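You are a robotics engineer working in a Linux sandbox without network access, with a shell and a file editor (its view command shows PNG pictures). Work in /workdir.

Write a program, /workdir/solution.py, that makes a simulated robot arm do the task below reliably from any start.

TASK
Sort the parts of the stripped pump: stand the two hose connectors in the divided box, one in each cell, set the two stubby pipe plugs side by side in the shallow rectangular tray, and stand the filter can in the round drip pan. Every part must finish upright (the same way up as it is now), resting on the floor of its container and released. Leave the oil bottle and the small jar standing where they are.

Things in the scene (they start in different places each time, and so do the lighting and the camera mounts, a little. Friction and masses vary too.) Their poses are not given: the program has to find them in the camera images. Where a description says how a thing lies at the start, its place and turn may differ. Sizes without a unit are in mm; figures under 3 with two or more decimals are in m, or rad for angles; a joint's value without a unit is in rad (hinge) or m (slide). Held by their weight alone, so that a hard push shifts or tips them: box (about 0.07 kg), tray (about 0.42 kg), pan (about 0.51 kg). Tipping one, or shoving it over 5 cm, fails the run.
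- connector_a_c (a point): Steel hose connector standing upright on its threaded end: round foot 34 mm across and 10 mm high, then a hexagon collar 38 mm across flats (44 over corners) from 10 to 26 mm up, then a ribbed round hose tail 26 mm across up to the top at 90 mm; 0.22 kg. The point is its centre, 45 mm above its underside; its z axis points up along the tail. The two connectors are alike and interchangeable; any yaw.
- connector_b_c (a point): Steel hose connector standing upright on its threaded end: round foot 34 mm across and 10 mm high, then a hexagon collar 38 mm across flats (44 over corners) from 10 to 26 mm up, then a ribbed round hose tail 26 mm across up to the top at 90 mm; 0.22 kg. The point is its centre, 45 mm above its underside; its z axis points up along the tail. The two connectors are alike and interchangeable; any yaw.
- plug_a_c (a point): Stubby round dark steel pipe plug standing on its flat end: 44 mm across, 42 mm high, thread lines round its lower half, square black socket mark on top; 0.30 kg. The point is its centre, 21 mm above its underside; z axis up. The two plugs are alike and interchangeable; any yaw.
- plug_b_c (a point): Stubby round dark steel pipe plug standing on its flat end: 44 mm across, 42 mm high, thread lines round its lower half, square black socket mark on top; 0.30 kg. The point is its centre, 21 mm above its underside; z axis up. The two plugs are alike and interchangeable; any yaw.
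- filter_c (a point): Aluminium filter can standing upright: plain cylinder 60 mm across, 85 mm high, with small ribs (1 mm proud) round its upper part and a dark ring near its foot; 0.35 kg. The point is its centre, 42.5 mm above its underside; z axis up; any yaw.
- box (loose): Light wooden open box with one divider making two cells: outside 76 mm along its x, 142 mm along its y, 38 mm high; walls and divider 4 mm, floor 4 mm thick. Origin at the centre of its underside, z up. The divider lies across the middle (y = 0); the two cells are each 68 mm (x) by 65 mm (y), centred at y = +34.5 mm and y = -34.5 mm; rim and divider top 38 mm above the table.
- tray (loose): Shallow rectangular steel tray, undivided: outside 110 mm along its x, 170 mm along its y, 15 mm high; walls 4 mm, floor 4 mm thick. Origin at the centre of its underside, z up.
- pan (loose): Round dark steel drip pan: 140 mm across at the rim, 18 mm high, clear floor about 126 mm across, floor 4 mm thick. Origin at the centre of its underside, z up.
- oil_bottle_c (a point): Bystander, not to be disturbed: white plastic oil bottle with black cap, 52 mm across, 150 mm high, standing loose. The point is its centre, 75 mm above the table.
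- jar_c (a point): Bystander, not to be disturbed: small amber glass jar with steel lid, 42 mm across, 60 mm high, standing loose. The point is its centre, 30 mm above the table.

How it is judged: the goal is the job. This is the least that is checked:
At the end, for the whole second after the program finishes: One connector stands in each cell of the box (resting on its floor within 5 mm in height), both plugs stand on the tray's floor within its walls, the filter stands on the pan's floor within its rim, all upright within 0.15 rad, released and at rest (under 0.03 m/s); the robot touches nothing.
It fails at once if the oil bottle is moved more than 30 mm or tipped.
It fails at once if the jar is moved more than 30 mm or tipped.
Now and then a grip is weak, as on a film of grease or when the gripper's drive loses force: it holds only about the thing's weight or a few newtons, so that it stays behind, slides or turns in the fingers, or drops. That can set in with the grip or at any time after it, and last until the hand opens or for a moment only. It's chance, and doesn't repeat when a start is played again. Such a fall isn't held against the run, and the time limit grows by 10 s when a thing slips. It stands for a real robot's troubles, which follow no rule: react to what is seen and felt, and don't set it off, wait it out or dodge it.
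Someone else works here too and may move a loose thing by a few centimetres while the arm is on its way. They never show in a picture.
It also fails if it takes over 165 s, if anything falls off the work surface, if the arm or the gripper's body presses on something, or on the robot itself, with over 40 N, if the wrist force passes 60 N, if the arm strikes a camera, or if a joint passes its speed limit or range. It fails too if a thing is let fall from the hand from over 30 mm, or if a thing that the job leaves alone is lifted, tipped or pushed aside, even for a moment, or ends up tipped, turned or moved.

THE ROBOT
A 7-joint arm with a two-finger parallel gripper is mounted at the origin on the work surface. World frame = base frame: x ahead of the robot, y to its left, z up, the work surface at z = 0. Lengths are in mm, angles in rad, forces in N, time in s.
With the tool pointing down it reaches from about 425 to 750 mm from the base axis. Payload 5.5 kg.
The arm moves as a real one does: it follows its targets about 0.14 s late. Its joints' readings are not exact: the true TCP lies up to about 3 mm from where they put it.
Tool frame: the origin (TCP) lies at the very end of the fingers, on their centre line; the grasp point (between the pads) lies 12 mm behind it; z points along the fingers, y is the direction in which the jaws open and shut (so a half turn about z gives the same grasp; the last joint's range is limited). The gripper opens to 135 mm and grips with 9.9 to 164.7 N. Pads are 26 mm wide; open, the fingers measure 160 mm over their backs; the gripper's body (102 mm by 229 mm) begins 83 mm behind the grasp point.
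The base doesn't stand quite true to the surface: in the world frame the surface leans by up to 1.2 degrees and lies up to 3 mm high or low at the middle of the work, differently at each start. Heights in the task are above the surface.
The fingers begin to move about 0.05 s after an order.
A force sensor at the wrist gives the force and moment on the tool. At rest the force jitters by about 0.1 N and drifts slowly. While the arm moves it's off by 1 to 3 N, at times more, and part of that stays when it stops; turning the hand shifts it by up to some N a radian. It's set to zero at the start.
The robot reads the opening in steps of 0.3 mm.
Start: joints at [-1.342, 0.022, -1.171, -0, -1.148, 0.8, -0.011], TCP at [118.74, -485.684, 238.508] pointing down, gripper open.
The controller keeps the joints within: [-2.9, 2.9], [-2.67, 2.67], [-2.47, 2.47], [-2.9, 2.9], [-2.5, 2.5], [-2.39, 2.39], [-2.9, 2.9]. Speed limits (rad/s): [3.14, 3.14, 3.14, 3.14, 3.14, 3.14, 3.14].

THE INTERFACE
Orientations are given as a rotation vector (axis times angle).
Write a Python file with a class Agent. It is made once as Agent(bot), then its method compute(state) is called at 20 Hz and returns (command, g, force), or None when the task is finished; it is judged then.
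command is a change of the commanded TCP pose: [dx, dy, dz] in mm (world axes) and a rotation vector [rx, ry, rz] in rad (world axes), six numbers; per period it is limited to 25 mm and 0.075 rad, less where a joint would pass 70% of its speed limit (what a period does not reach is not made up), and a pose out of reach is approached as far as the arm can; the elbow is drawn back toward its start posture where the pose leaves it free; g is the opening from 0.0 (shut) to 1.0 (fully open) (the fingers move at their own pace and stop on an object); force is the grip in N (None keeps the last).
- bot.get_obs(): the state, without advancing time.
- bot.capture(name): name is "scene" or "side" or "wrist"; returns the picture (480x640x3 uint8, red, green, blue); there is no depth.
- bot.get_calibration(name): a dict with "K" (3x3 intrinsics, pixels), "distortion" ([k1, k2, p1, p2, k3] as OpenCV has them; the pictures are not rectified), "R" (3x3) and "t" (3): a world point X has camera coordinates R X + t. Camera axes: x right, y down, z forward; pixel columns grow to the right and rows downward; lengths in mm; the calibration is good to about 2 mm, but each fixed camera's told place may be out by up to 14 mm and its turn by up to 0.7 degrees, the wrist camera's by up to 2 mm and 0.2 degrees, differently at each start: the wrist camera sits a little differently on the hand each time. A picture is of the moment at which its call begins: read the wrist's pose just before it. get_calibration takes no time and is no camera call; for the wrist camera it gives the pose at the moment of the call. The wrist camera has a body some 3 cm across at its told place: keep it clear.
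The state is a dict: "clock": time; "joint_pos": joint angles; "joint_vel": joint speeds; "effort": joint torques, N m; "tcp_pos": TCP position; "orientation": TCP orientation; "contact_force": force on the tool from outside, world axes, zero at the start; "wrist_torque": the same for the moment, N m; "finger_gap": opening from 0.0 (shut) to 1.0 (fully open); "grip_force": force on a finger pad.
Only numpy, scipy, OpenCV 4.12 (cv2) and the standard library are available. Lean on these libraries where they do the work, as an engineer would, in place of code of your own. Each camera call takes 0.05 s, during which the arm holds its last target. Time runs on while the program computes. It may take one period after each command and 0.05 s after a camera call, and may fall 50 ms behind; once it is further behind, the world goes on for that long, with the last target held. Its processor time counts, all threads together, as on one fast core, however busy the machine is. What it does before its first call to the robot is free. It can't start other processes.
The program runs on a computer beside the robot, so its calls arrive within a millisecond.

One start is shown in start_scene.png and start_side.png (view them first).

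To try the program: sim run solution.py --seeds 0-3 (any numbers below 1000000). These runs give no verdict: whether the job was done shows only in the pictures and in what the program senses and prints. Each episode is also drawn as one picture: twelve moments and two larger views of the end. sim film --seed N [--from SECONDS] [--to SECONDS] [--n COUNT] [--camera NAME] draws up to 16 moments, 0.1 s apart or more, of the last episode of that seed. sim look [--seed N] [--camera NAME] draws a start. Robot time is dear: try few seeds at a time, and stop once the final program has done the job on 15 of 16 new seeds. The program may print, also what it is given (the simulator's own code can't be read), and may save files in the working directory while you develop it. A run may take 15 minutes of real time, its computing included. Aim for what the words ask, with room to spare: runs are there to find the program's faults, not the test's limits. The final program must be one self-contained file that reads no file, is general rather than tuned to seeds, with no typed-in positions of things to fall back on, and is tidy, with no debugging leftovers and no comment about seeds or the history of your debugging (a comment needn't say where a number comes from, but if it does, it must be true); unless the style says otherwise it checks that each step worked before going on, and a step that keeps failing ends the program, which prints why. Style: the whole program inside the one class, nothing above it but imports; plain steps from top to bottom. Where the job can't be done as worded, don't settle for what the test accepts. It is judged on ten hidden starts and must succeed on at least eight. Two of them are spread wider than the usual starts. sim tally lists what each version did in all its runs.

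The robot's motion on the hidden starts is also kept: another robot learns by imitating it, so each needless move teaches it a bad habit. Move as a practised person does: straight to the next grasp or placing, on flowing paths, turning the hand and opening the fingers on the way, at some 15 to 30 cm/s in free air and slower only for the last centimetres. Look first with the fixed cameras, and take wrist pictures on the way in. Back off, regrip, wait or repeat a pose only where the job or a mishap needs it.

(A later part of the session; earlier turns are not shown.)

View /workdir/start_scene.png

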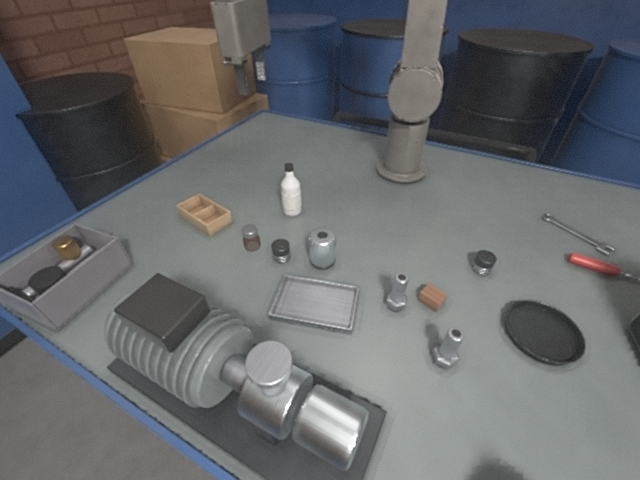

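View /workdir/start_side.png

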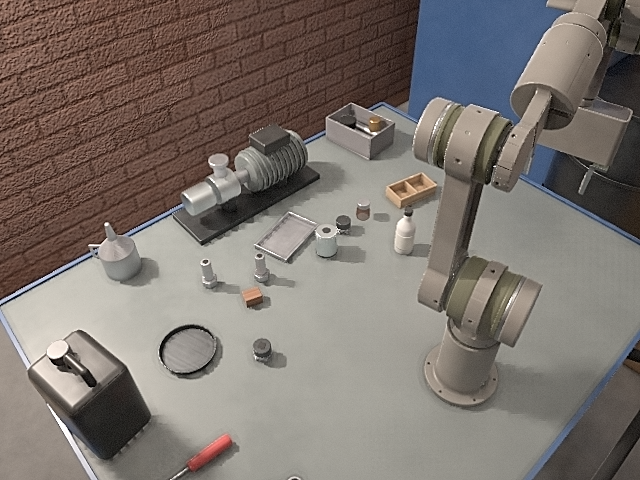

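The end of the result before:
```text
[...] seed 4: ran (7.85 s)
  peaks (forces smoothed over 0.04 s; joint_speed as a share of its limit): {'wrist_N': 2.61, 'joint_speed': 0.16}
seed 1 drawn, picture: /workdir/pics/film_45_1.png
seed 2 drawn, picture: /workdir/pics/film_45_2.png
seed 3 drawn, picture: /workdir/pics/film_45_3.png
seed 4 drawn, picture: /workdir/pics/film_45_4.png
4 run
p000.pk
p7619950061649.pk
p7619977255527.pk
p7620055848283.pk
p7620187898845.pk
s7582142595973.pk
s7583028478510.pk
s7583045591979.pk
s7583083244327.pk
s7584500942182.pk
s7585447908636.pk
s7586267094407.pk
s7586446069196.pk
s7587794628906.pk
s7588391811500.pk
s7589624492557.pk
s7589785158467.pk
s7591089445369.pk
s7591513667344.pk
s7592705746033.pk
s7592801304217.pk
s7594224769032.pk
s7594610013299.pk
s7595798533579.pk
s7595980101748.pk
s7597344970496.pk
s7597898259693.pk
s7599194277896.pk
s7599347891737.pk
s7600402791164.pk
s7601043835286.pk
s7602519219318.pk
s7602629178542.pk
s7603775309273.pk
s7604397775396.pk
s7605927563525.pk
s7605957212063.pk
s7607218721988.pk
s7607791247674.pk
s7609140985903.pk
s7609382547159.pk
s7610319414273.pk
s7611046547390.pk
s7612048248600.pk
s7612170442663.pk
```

```bash
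cd /workdir; grep -o '/workdir/data/.*pk' start.log | awk '{printf "mv %s data/start%02d.pk\n",$1,NR-1}' | sh
cat > dev/ortho.py <<'E'
import pickle,cv2,numpy as np,sys
def proj(c,P):
    X=P@c['R'].T+c['t']; x=X[...,:2]/X[...,2:]; r=(x**2).sum(-1,keepdims=True)
    return x*(1+c['distortion'][0]*r)*c['K'][0,0]+c['K'][:2,2]
xs=np.arange(100,1000,3.);ys=np.arange(-700,700,3.)
G=np.stack([*np.meshgrid(xs,ys,indexing='ij'),np.zeros((len(xs),len(ys)))],-1)
T=[];M=[[],[]]
for i in range(40):
    d=pickle.load(open(f'data/start{i:02d}.pk','rb'))
    o=[cv2.remap(p['img'][...,::-1],proj(p['cal'],G).astype('f4'),None,1) for p in d['pics'][:2]]
    T.append(o[1]); M[0].append(o[0]);M[1].append(o[1])
    if i<12: print([(-p['cal']['R'].T@p['cal']['t']).round() for p in d['pics']],[p['cal']['distortion'].round(3) for p in d['pics']], [p['cal']['K'][0,0].round() for p in d['pics']])
A=[]
for m in M:
  m=np.array(m).astype(float)
  for im in (np.median(m,0),m.min(0)):
    im=cv2.resize(im.astype('u1'),None,fx=2,fy=2)
    for x in range(100,1000,100): cv2.putText(im,str(x),(0,int((x-100)/1.5)+5),0,.4,(0,255,255)); cv2.line(im,(30,int((x-100)/1.5)),(1000,int((x-100)/1.5)),(0,120,120))
    for y in range(-600,700,100): cv2.putText(im,str(y),(int((y+700)/1.5),20),0,.4,(0,255,255)); cv2.line(im,(int((y+700)/1.5),25),(int((y+700)/1.5),600),(0,120,120))
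    A.append(im)
cv2.imwrite('m.png',np.vstack([np.hstack(A[:2]),np.hstack(A[2:])]))
S=[pickle.load(open(f'data/start{i:02d}.pk','rb'))['pics'][1]['img'][...,::-1] for i in range(6,18)]
cv2.imwrite('m2.png',np.vstack([np.hstack(S[i:i+3]) for i in range(0,12,3)]))
E
python3 dev/ortho.py
```

View /workdir/m.png

View /workdir/m2.png

```text
[array([972., 161., 591.]), array([-266.,  660., 1092.]), array([  91., -398.,  433.])] [array([-0.02,  0.  ,  0.  ,  0.  ,  0.  ]), array([-0.092,  0.   ,  0.   ,  0.   ,  0.   ]), array([-0.069,  0.   ,  0.   ,  0.   ,  0.   ])] [np.float64(318.0), np.float64(529.0), np.float64(526.0)]
[array([969., 192., 570.]), array([-231.,  670., 1089.]), array([  91., -398.,  433.])] [array([-0.02,  0.  ,  0.  ,  0.  ,  0.  ]), array([-0.092,  0.   ,  0.   ,  0.   ,  0.   ]), array([-0.069,  0.   ,  0.   ,  0.   ,  0.   ])] [np.float64(318.0), np.float64(529.0), np.float64(526.0)]
[array([939., 193., 577.]), array([-266.,  670., 1094.]), array([  91., -398.,  433.])] [array([-0.02,  0.  ,  0.  ,  0.  ,  0.  ]), array([-0.092,  0.   ,  0.   ,  0.   ,  0.   ]), array([-0.069,  0.   ,  0.   ,  0.   ,  0.   ])] [np.float64(318.0), np.float64(529.0), np.float64(526.0)]
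[array([950., 199., 582.]), array([-270.,  685., 1065.]), array([  91., -398.,  433.])] [array([-0.02,  0.  ,  0.  ,  0.  ,  0.  ]), array([-0.092,  0.   ,  0.   ,  0.   ,  0.   ]), array([-0.069,  0.   ,  0.   ,  0.   ,  0.   ])] [np.float64(318.0), np.float64(529.0), np.float64(526.0)]
[array([990., 192., 571.]), array([-260.,  682., 1086.]), array([  91., -398.,  433.])] [array([-0.02,  0.  ,  0.  ,  0.  ,  0.  ]), array([-0.092,  0.   ,  0.   ,  0.   ,  0.   ]), array([-0.069,  0.   ,  0.   ,  0.   ,  0.   ])] [np.float64(318.0), np.float64(529.0), np.float64(526.0)]
[array([988., 184., 582.]), array([-263.,  649., 1112.]), array([  91., -398.,  433.])] [array([-0.02,  0.  ,  0.  ,  0.  ,  0.  ]), array([-0.092,  0.   ,  0.   ,  0.   ,  0.   ]), array([-0.069,  0.   ,  0.   ,  0.   ,  0.   ])] [np.float64(318.0), np.float64(529.0), np.float64(526.0)]
[array([984., 201., 586.]), array([-252.,  700., 1090.]), array([  91., -398.,  433.])] [array([-0.02,  0.  ,  0.  ,  0.  ,  0.  ]), array([-0.092,  0.   ,  0.   ,  0.   ,  0.   ]), array([-0.069,  0.   ,  0.   ,  0.   ,  0.   ])] [np.float64(318.0), np.float64(529.0), np.float64(526.0)]
[array([939., 172., 565.]), array([-285.,  654., 1085.]), array([  91., -398.,  433.])] [array([-0.02,  0.  ,  0.  ,  0.  ,  0.  ]), array([-0.092,  0.   ,  0.   ,  0.   ,  0.   ]), array([-0.069,  0.   ,  0.   ,  0.   ,  0.   ])] [np.float64(318.0), np.float64(529.0), np.float64(526.0)]
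[array([979., 213., 570.]), array([-236.,  688., 1085.]), array([  91., -398.,  433.])] [array([-0.02,  0.  ,  0.  ,  0.  ,  0.  ]), array([-0.092,  0.   ,  0.   ,  0.   ,  0.   ]), array([-0.069,  0.   ,  0.   ,  0.   ,  0.   ])] [np.float64(318.0), np.float64(529.0), np.float64(526.0)]
[array([946., 196., 577.]), array([-261.,  704., 1081.]), array([  91., -398.,  433.])] [array([-0.02,  0.  ,  0.  ,  0.  ,  0.  ]), array([-0.092,  0.   ,  0.   ,  0.   ,  0.   ]), array([-0.069,  0.   ,  0.   ,  0.   ,  0.   ])] [np.float64(318.0), np.float64(529.0), np.float64(526.0)]
[array([990., 184., 558.]), array([-241.,  694., 1097.]), array([  91., -398.,  433.])] [array([-0.02,  0.  ,  0.  ,  0.  ,  0.  ]), array([-0.092,  0.   ,  0.   ,  0.   ,  0.   ]), array([-0.069,  0.   ,  0.   ,  0.   ,  0.   ])] [np.float64(318.0), np.float64(529.0), np.float64(526.0)]
[array([947., 189., 587.]), array([-255.,  665., 1081.]), array([  91., -398.,  433.])] [array([-0.02,  0.  ,  0.  ,  0.  ,  0.  ]), array([-0.092,  0.   ,  0.   ,  0.   ,  0.   ]), array([-0.069,  0.   ,  0.   ,  0.   ,  0.   ])] [np.float64(318.0), np.float64(529.0), np.float64(526.0)]
```

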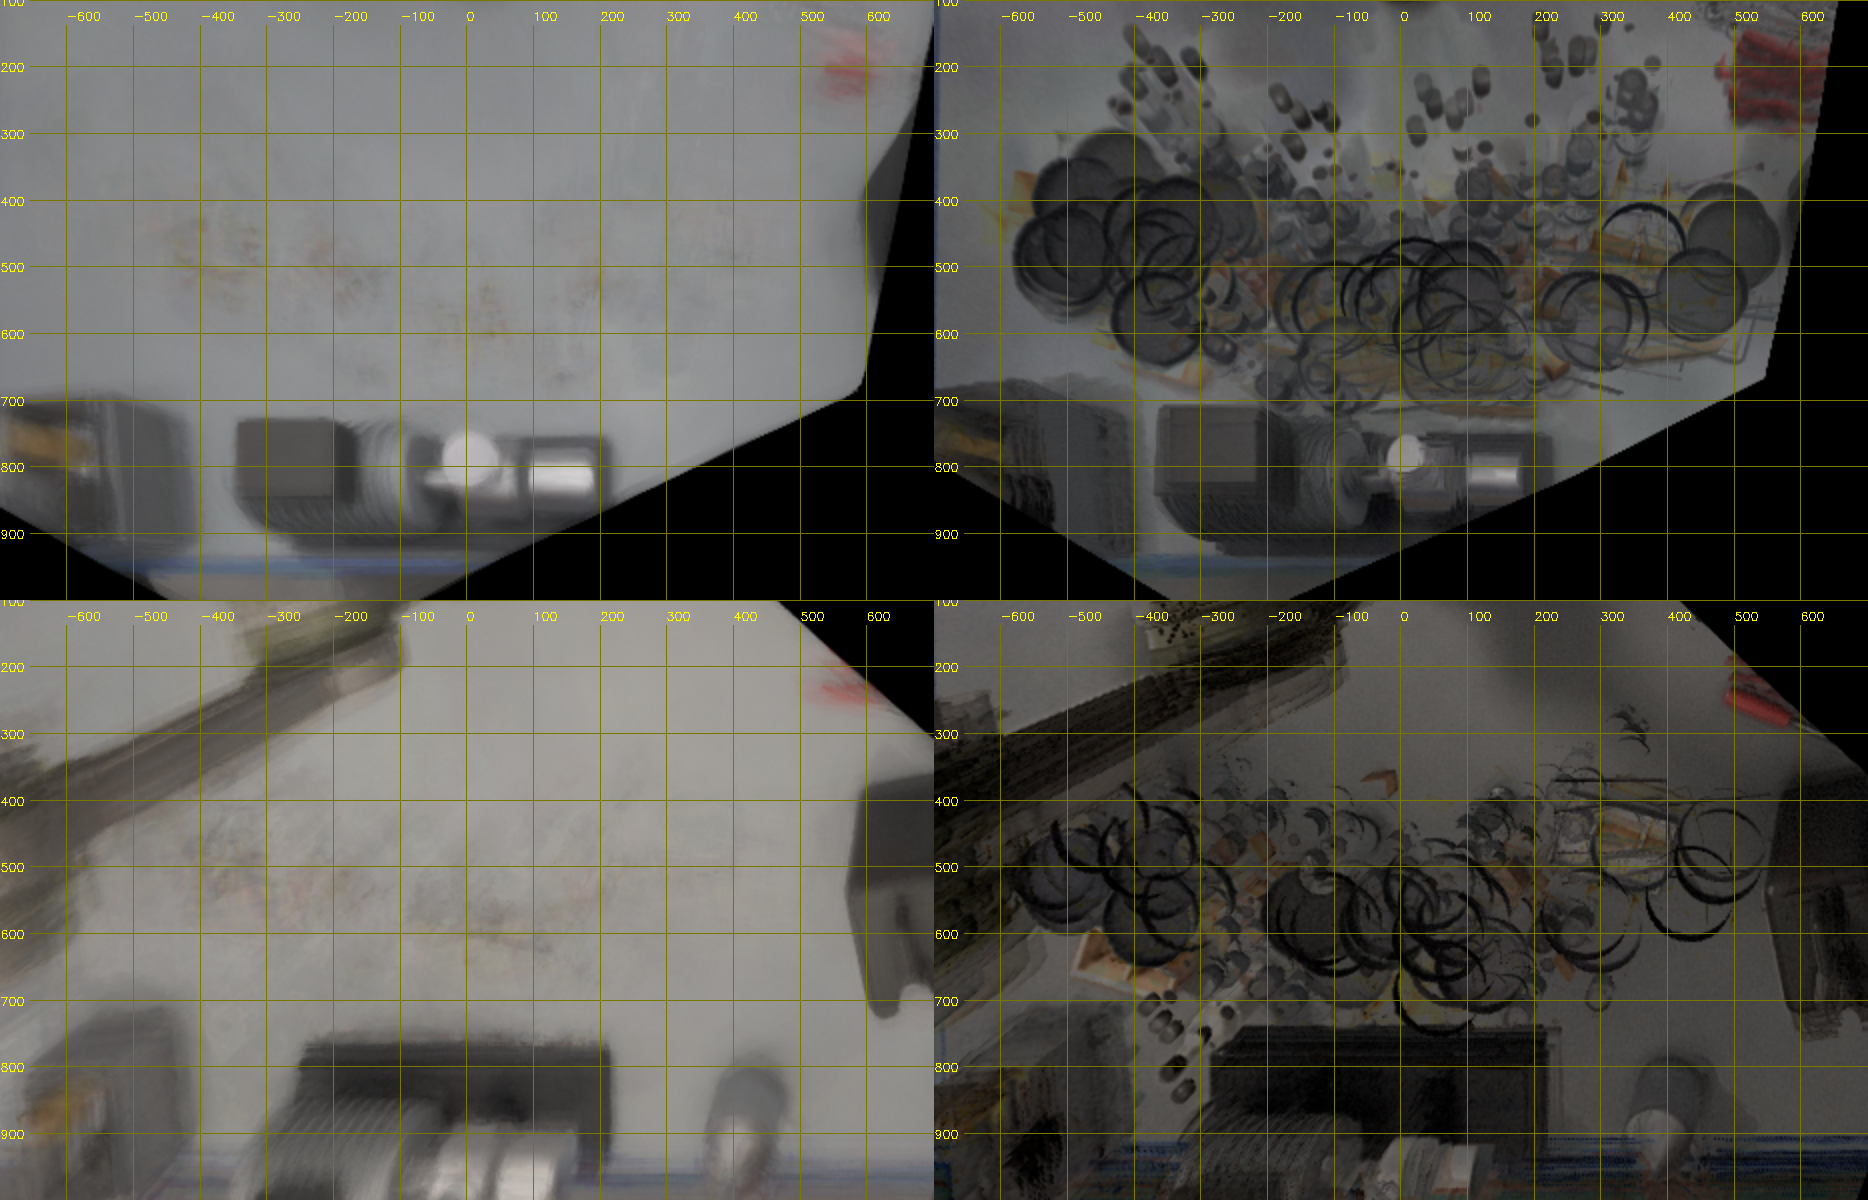

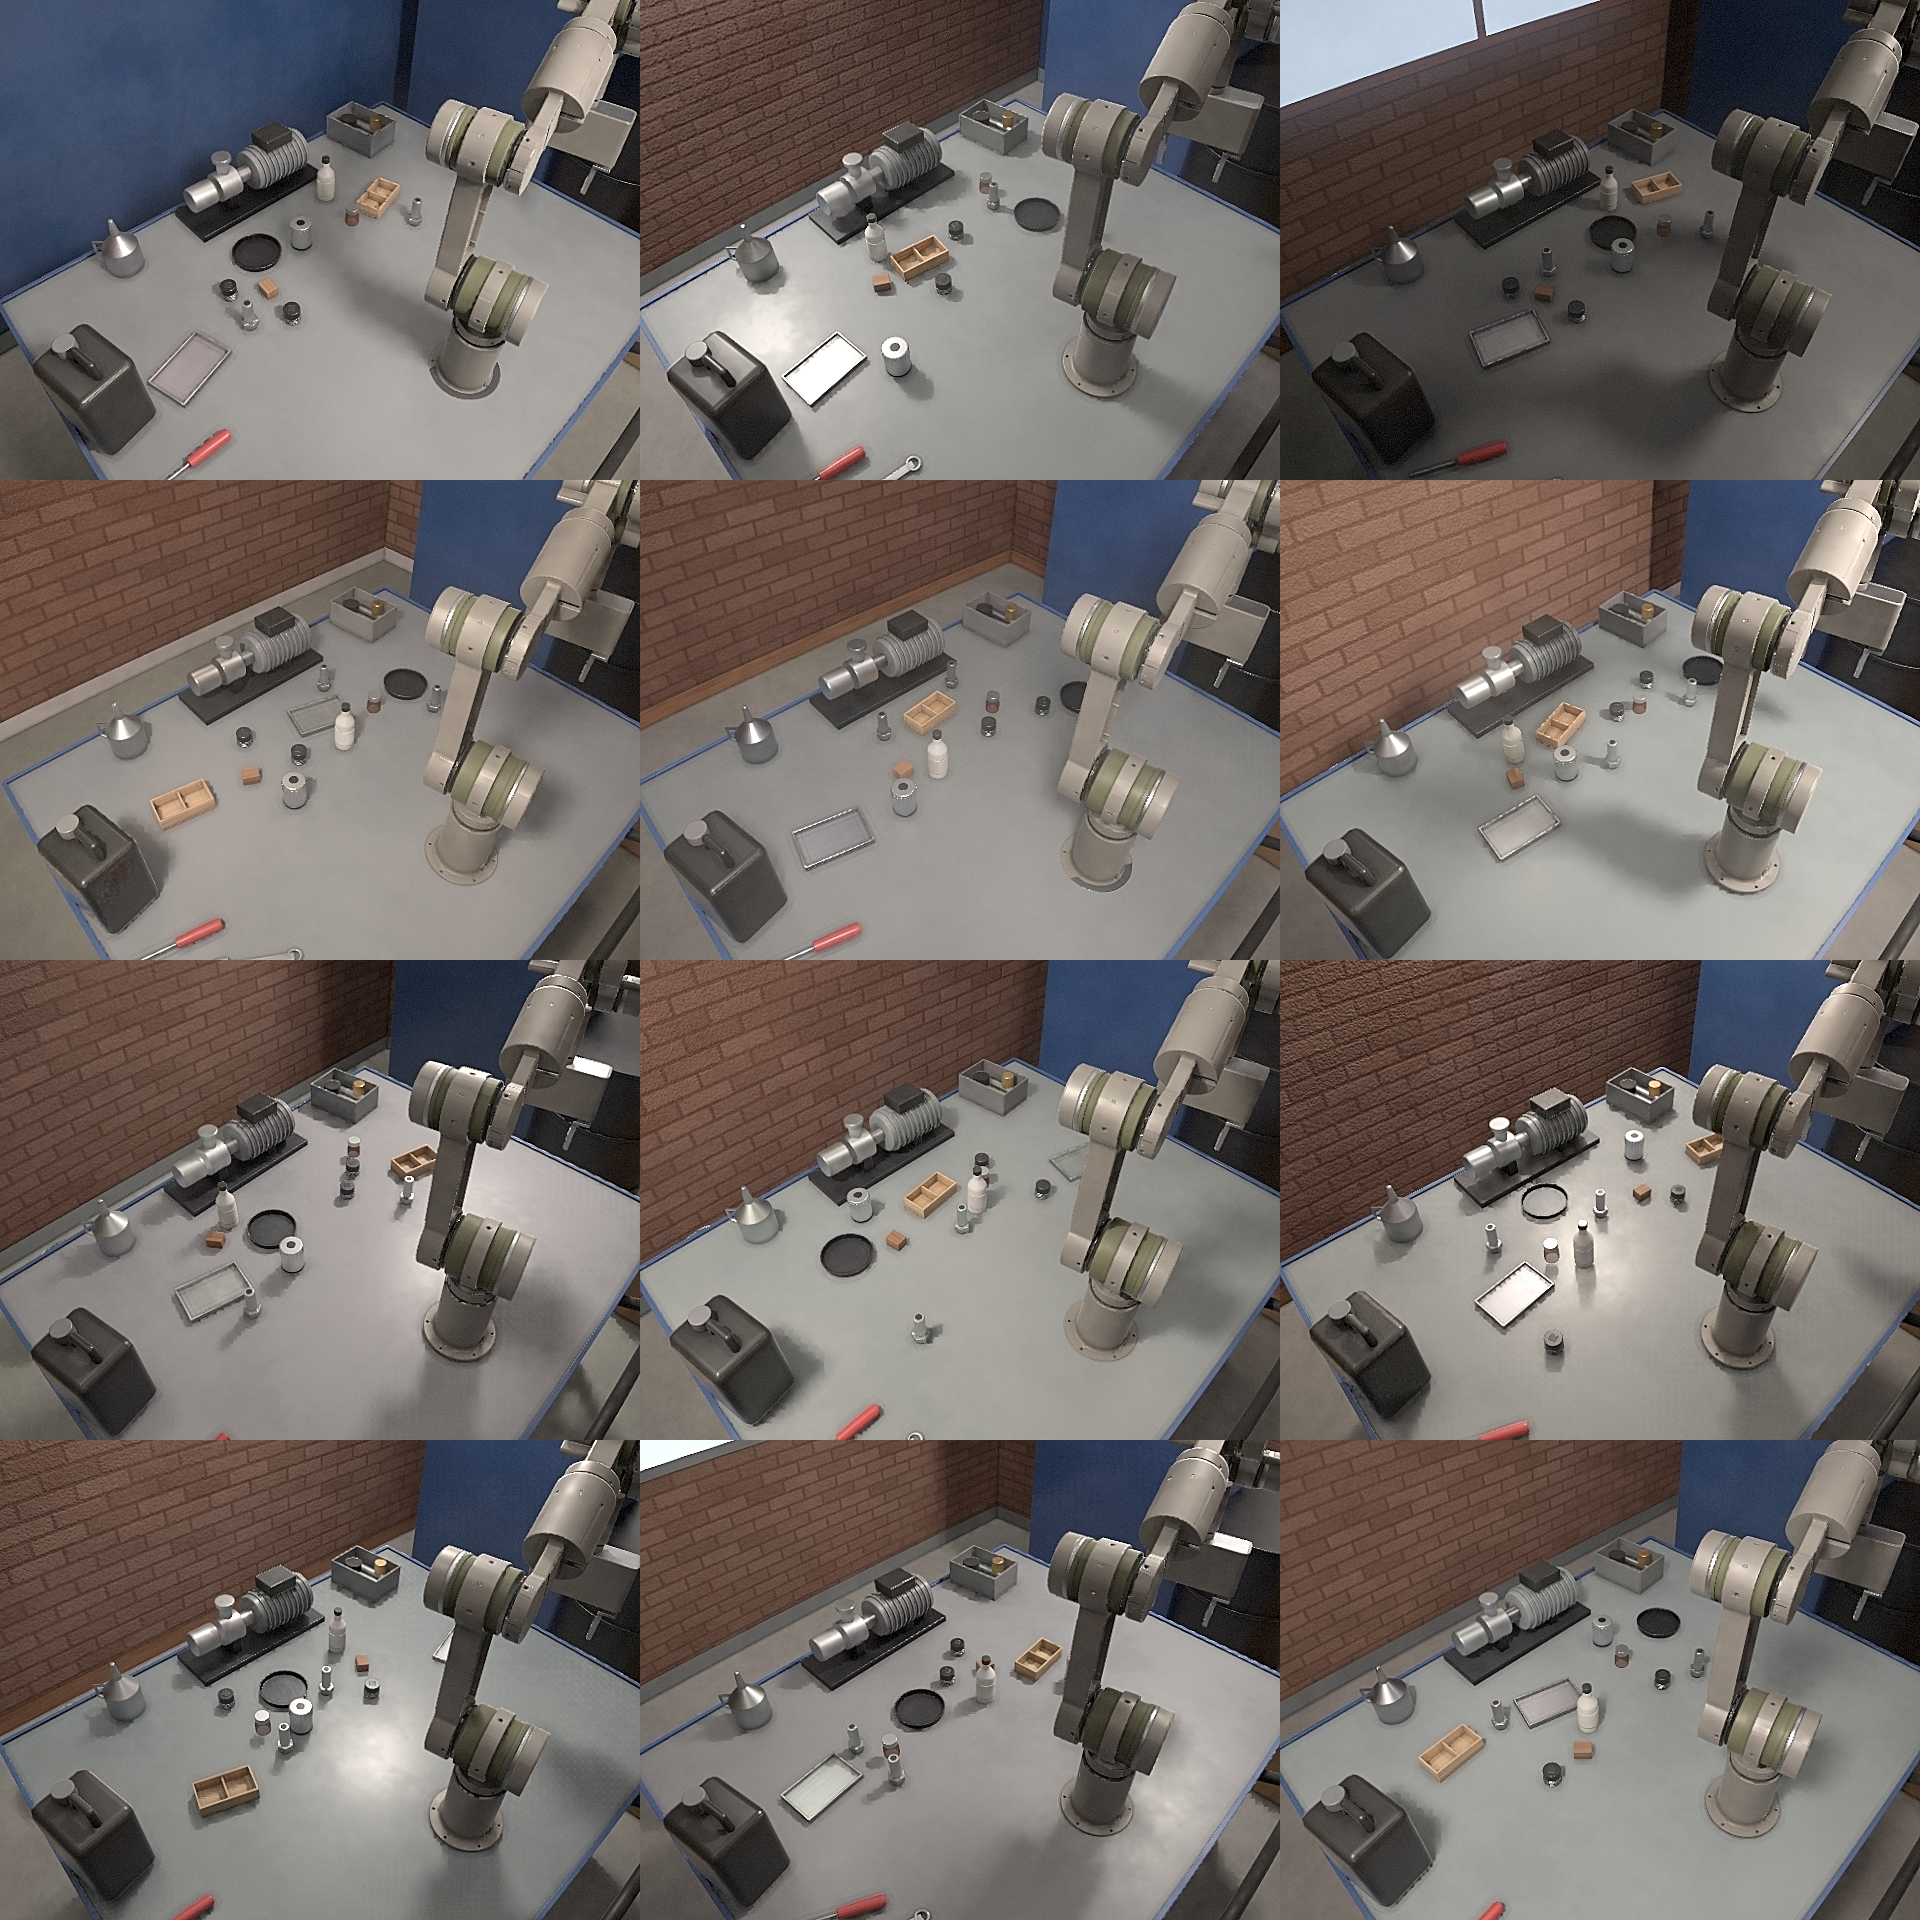

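```bash
cd /workdir; cat > dev/z.py <<'E'
import pickle,cv2,numpy as np,glob
L=lambda f:pickle.load(open(f,'rb'))['pics']
rows=[]
for i in (0,8,13,15):
    P=L(f'data/start{i:02d}.pk')
    rows.append(np.hstack([cv2.resize(P[0]['img'][150:390,150:620,::-1],None,fx=2.2,fy=2.2,interpolation=2),cv2.resize(P[1]['img'][140:380,130:470,::-1],None,fx=2.2,fy=2.2,interpolation=2)]))
cv2.imwrite('m.png',np.vstack(rows))
I=[p['img'][:430,:,::-1] for f in sorted(glob.glob('data/p7*')) for p in L(f)[5:10:2]]
cv2.imwrite('m2.png',np.vstack([np.hstack(I[i:i+3]) for i in range(0,12,3)]))
E
python3 dev/z.py
```

View /workdir/m.png

View /workdir/m2.png

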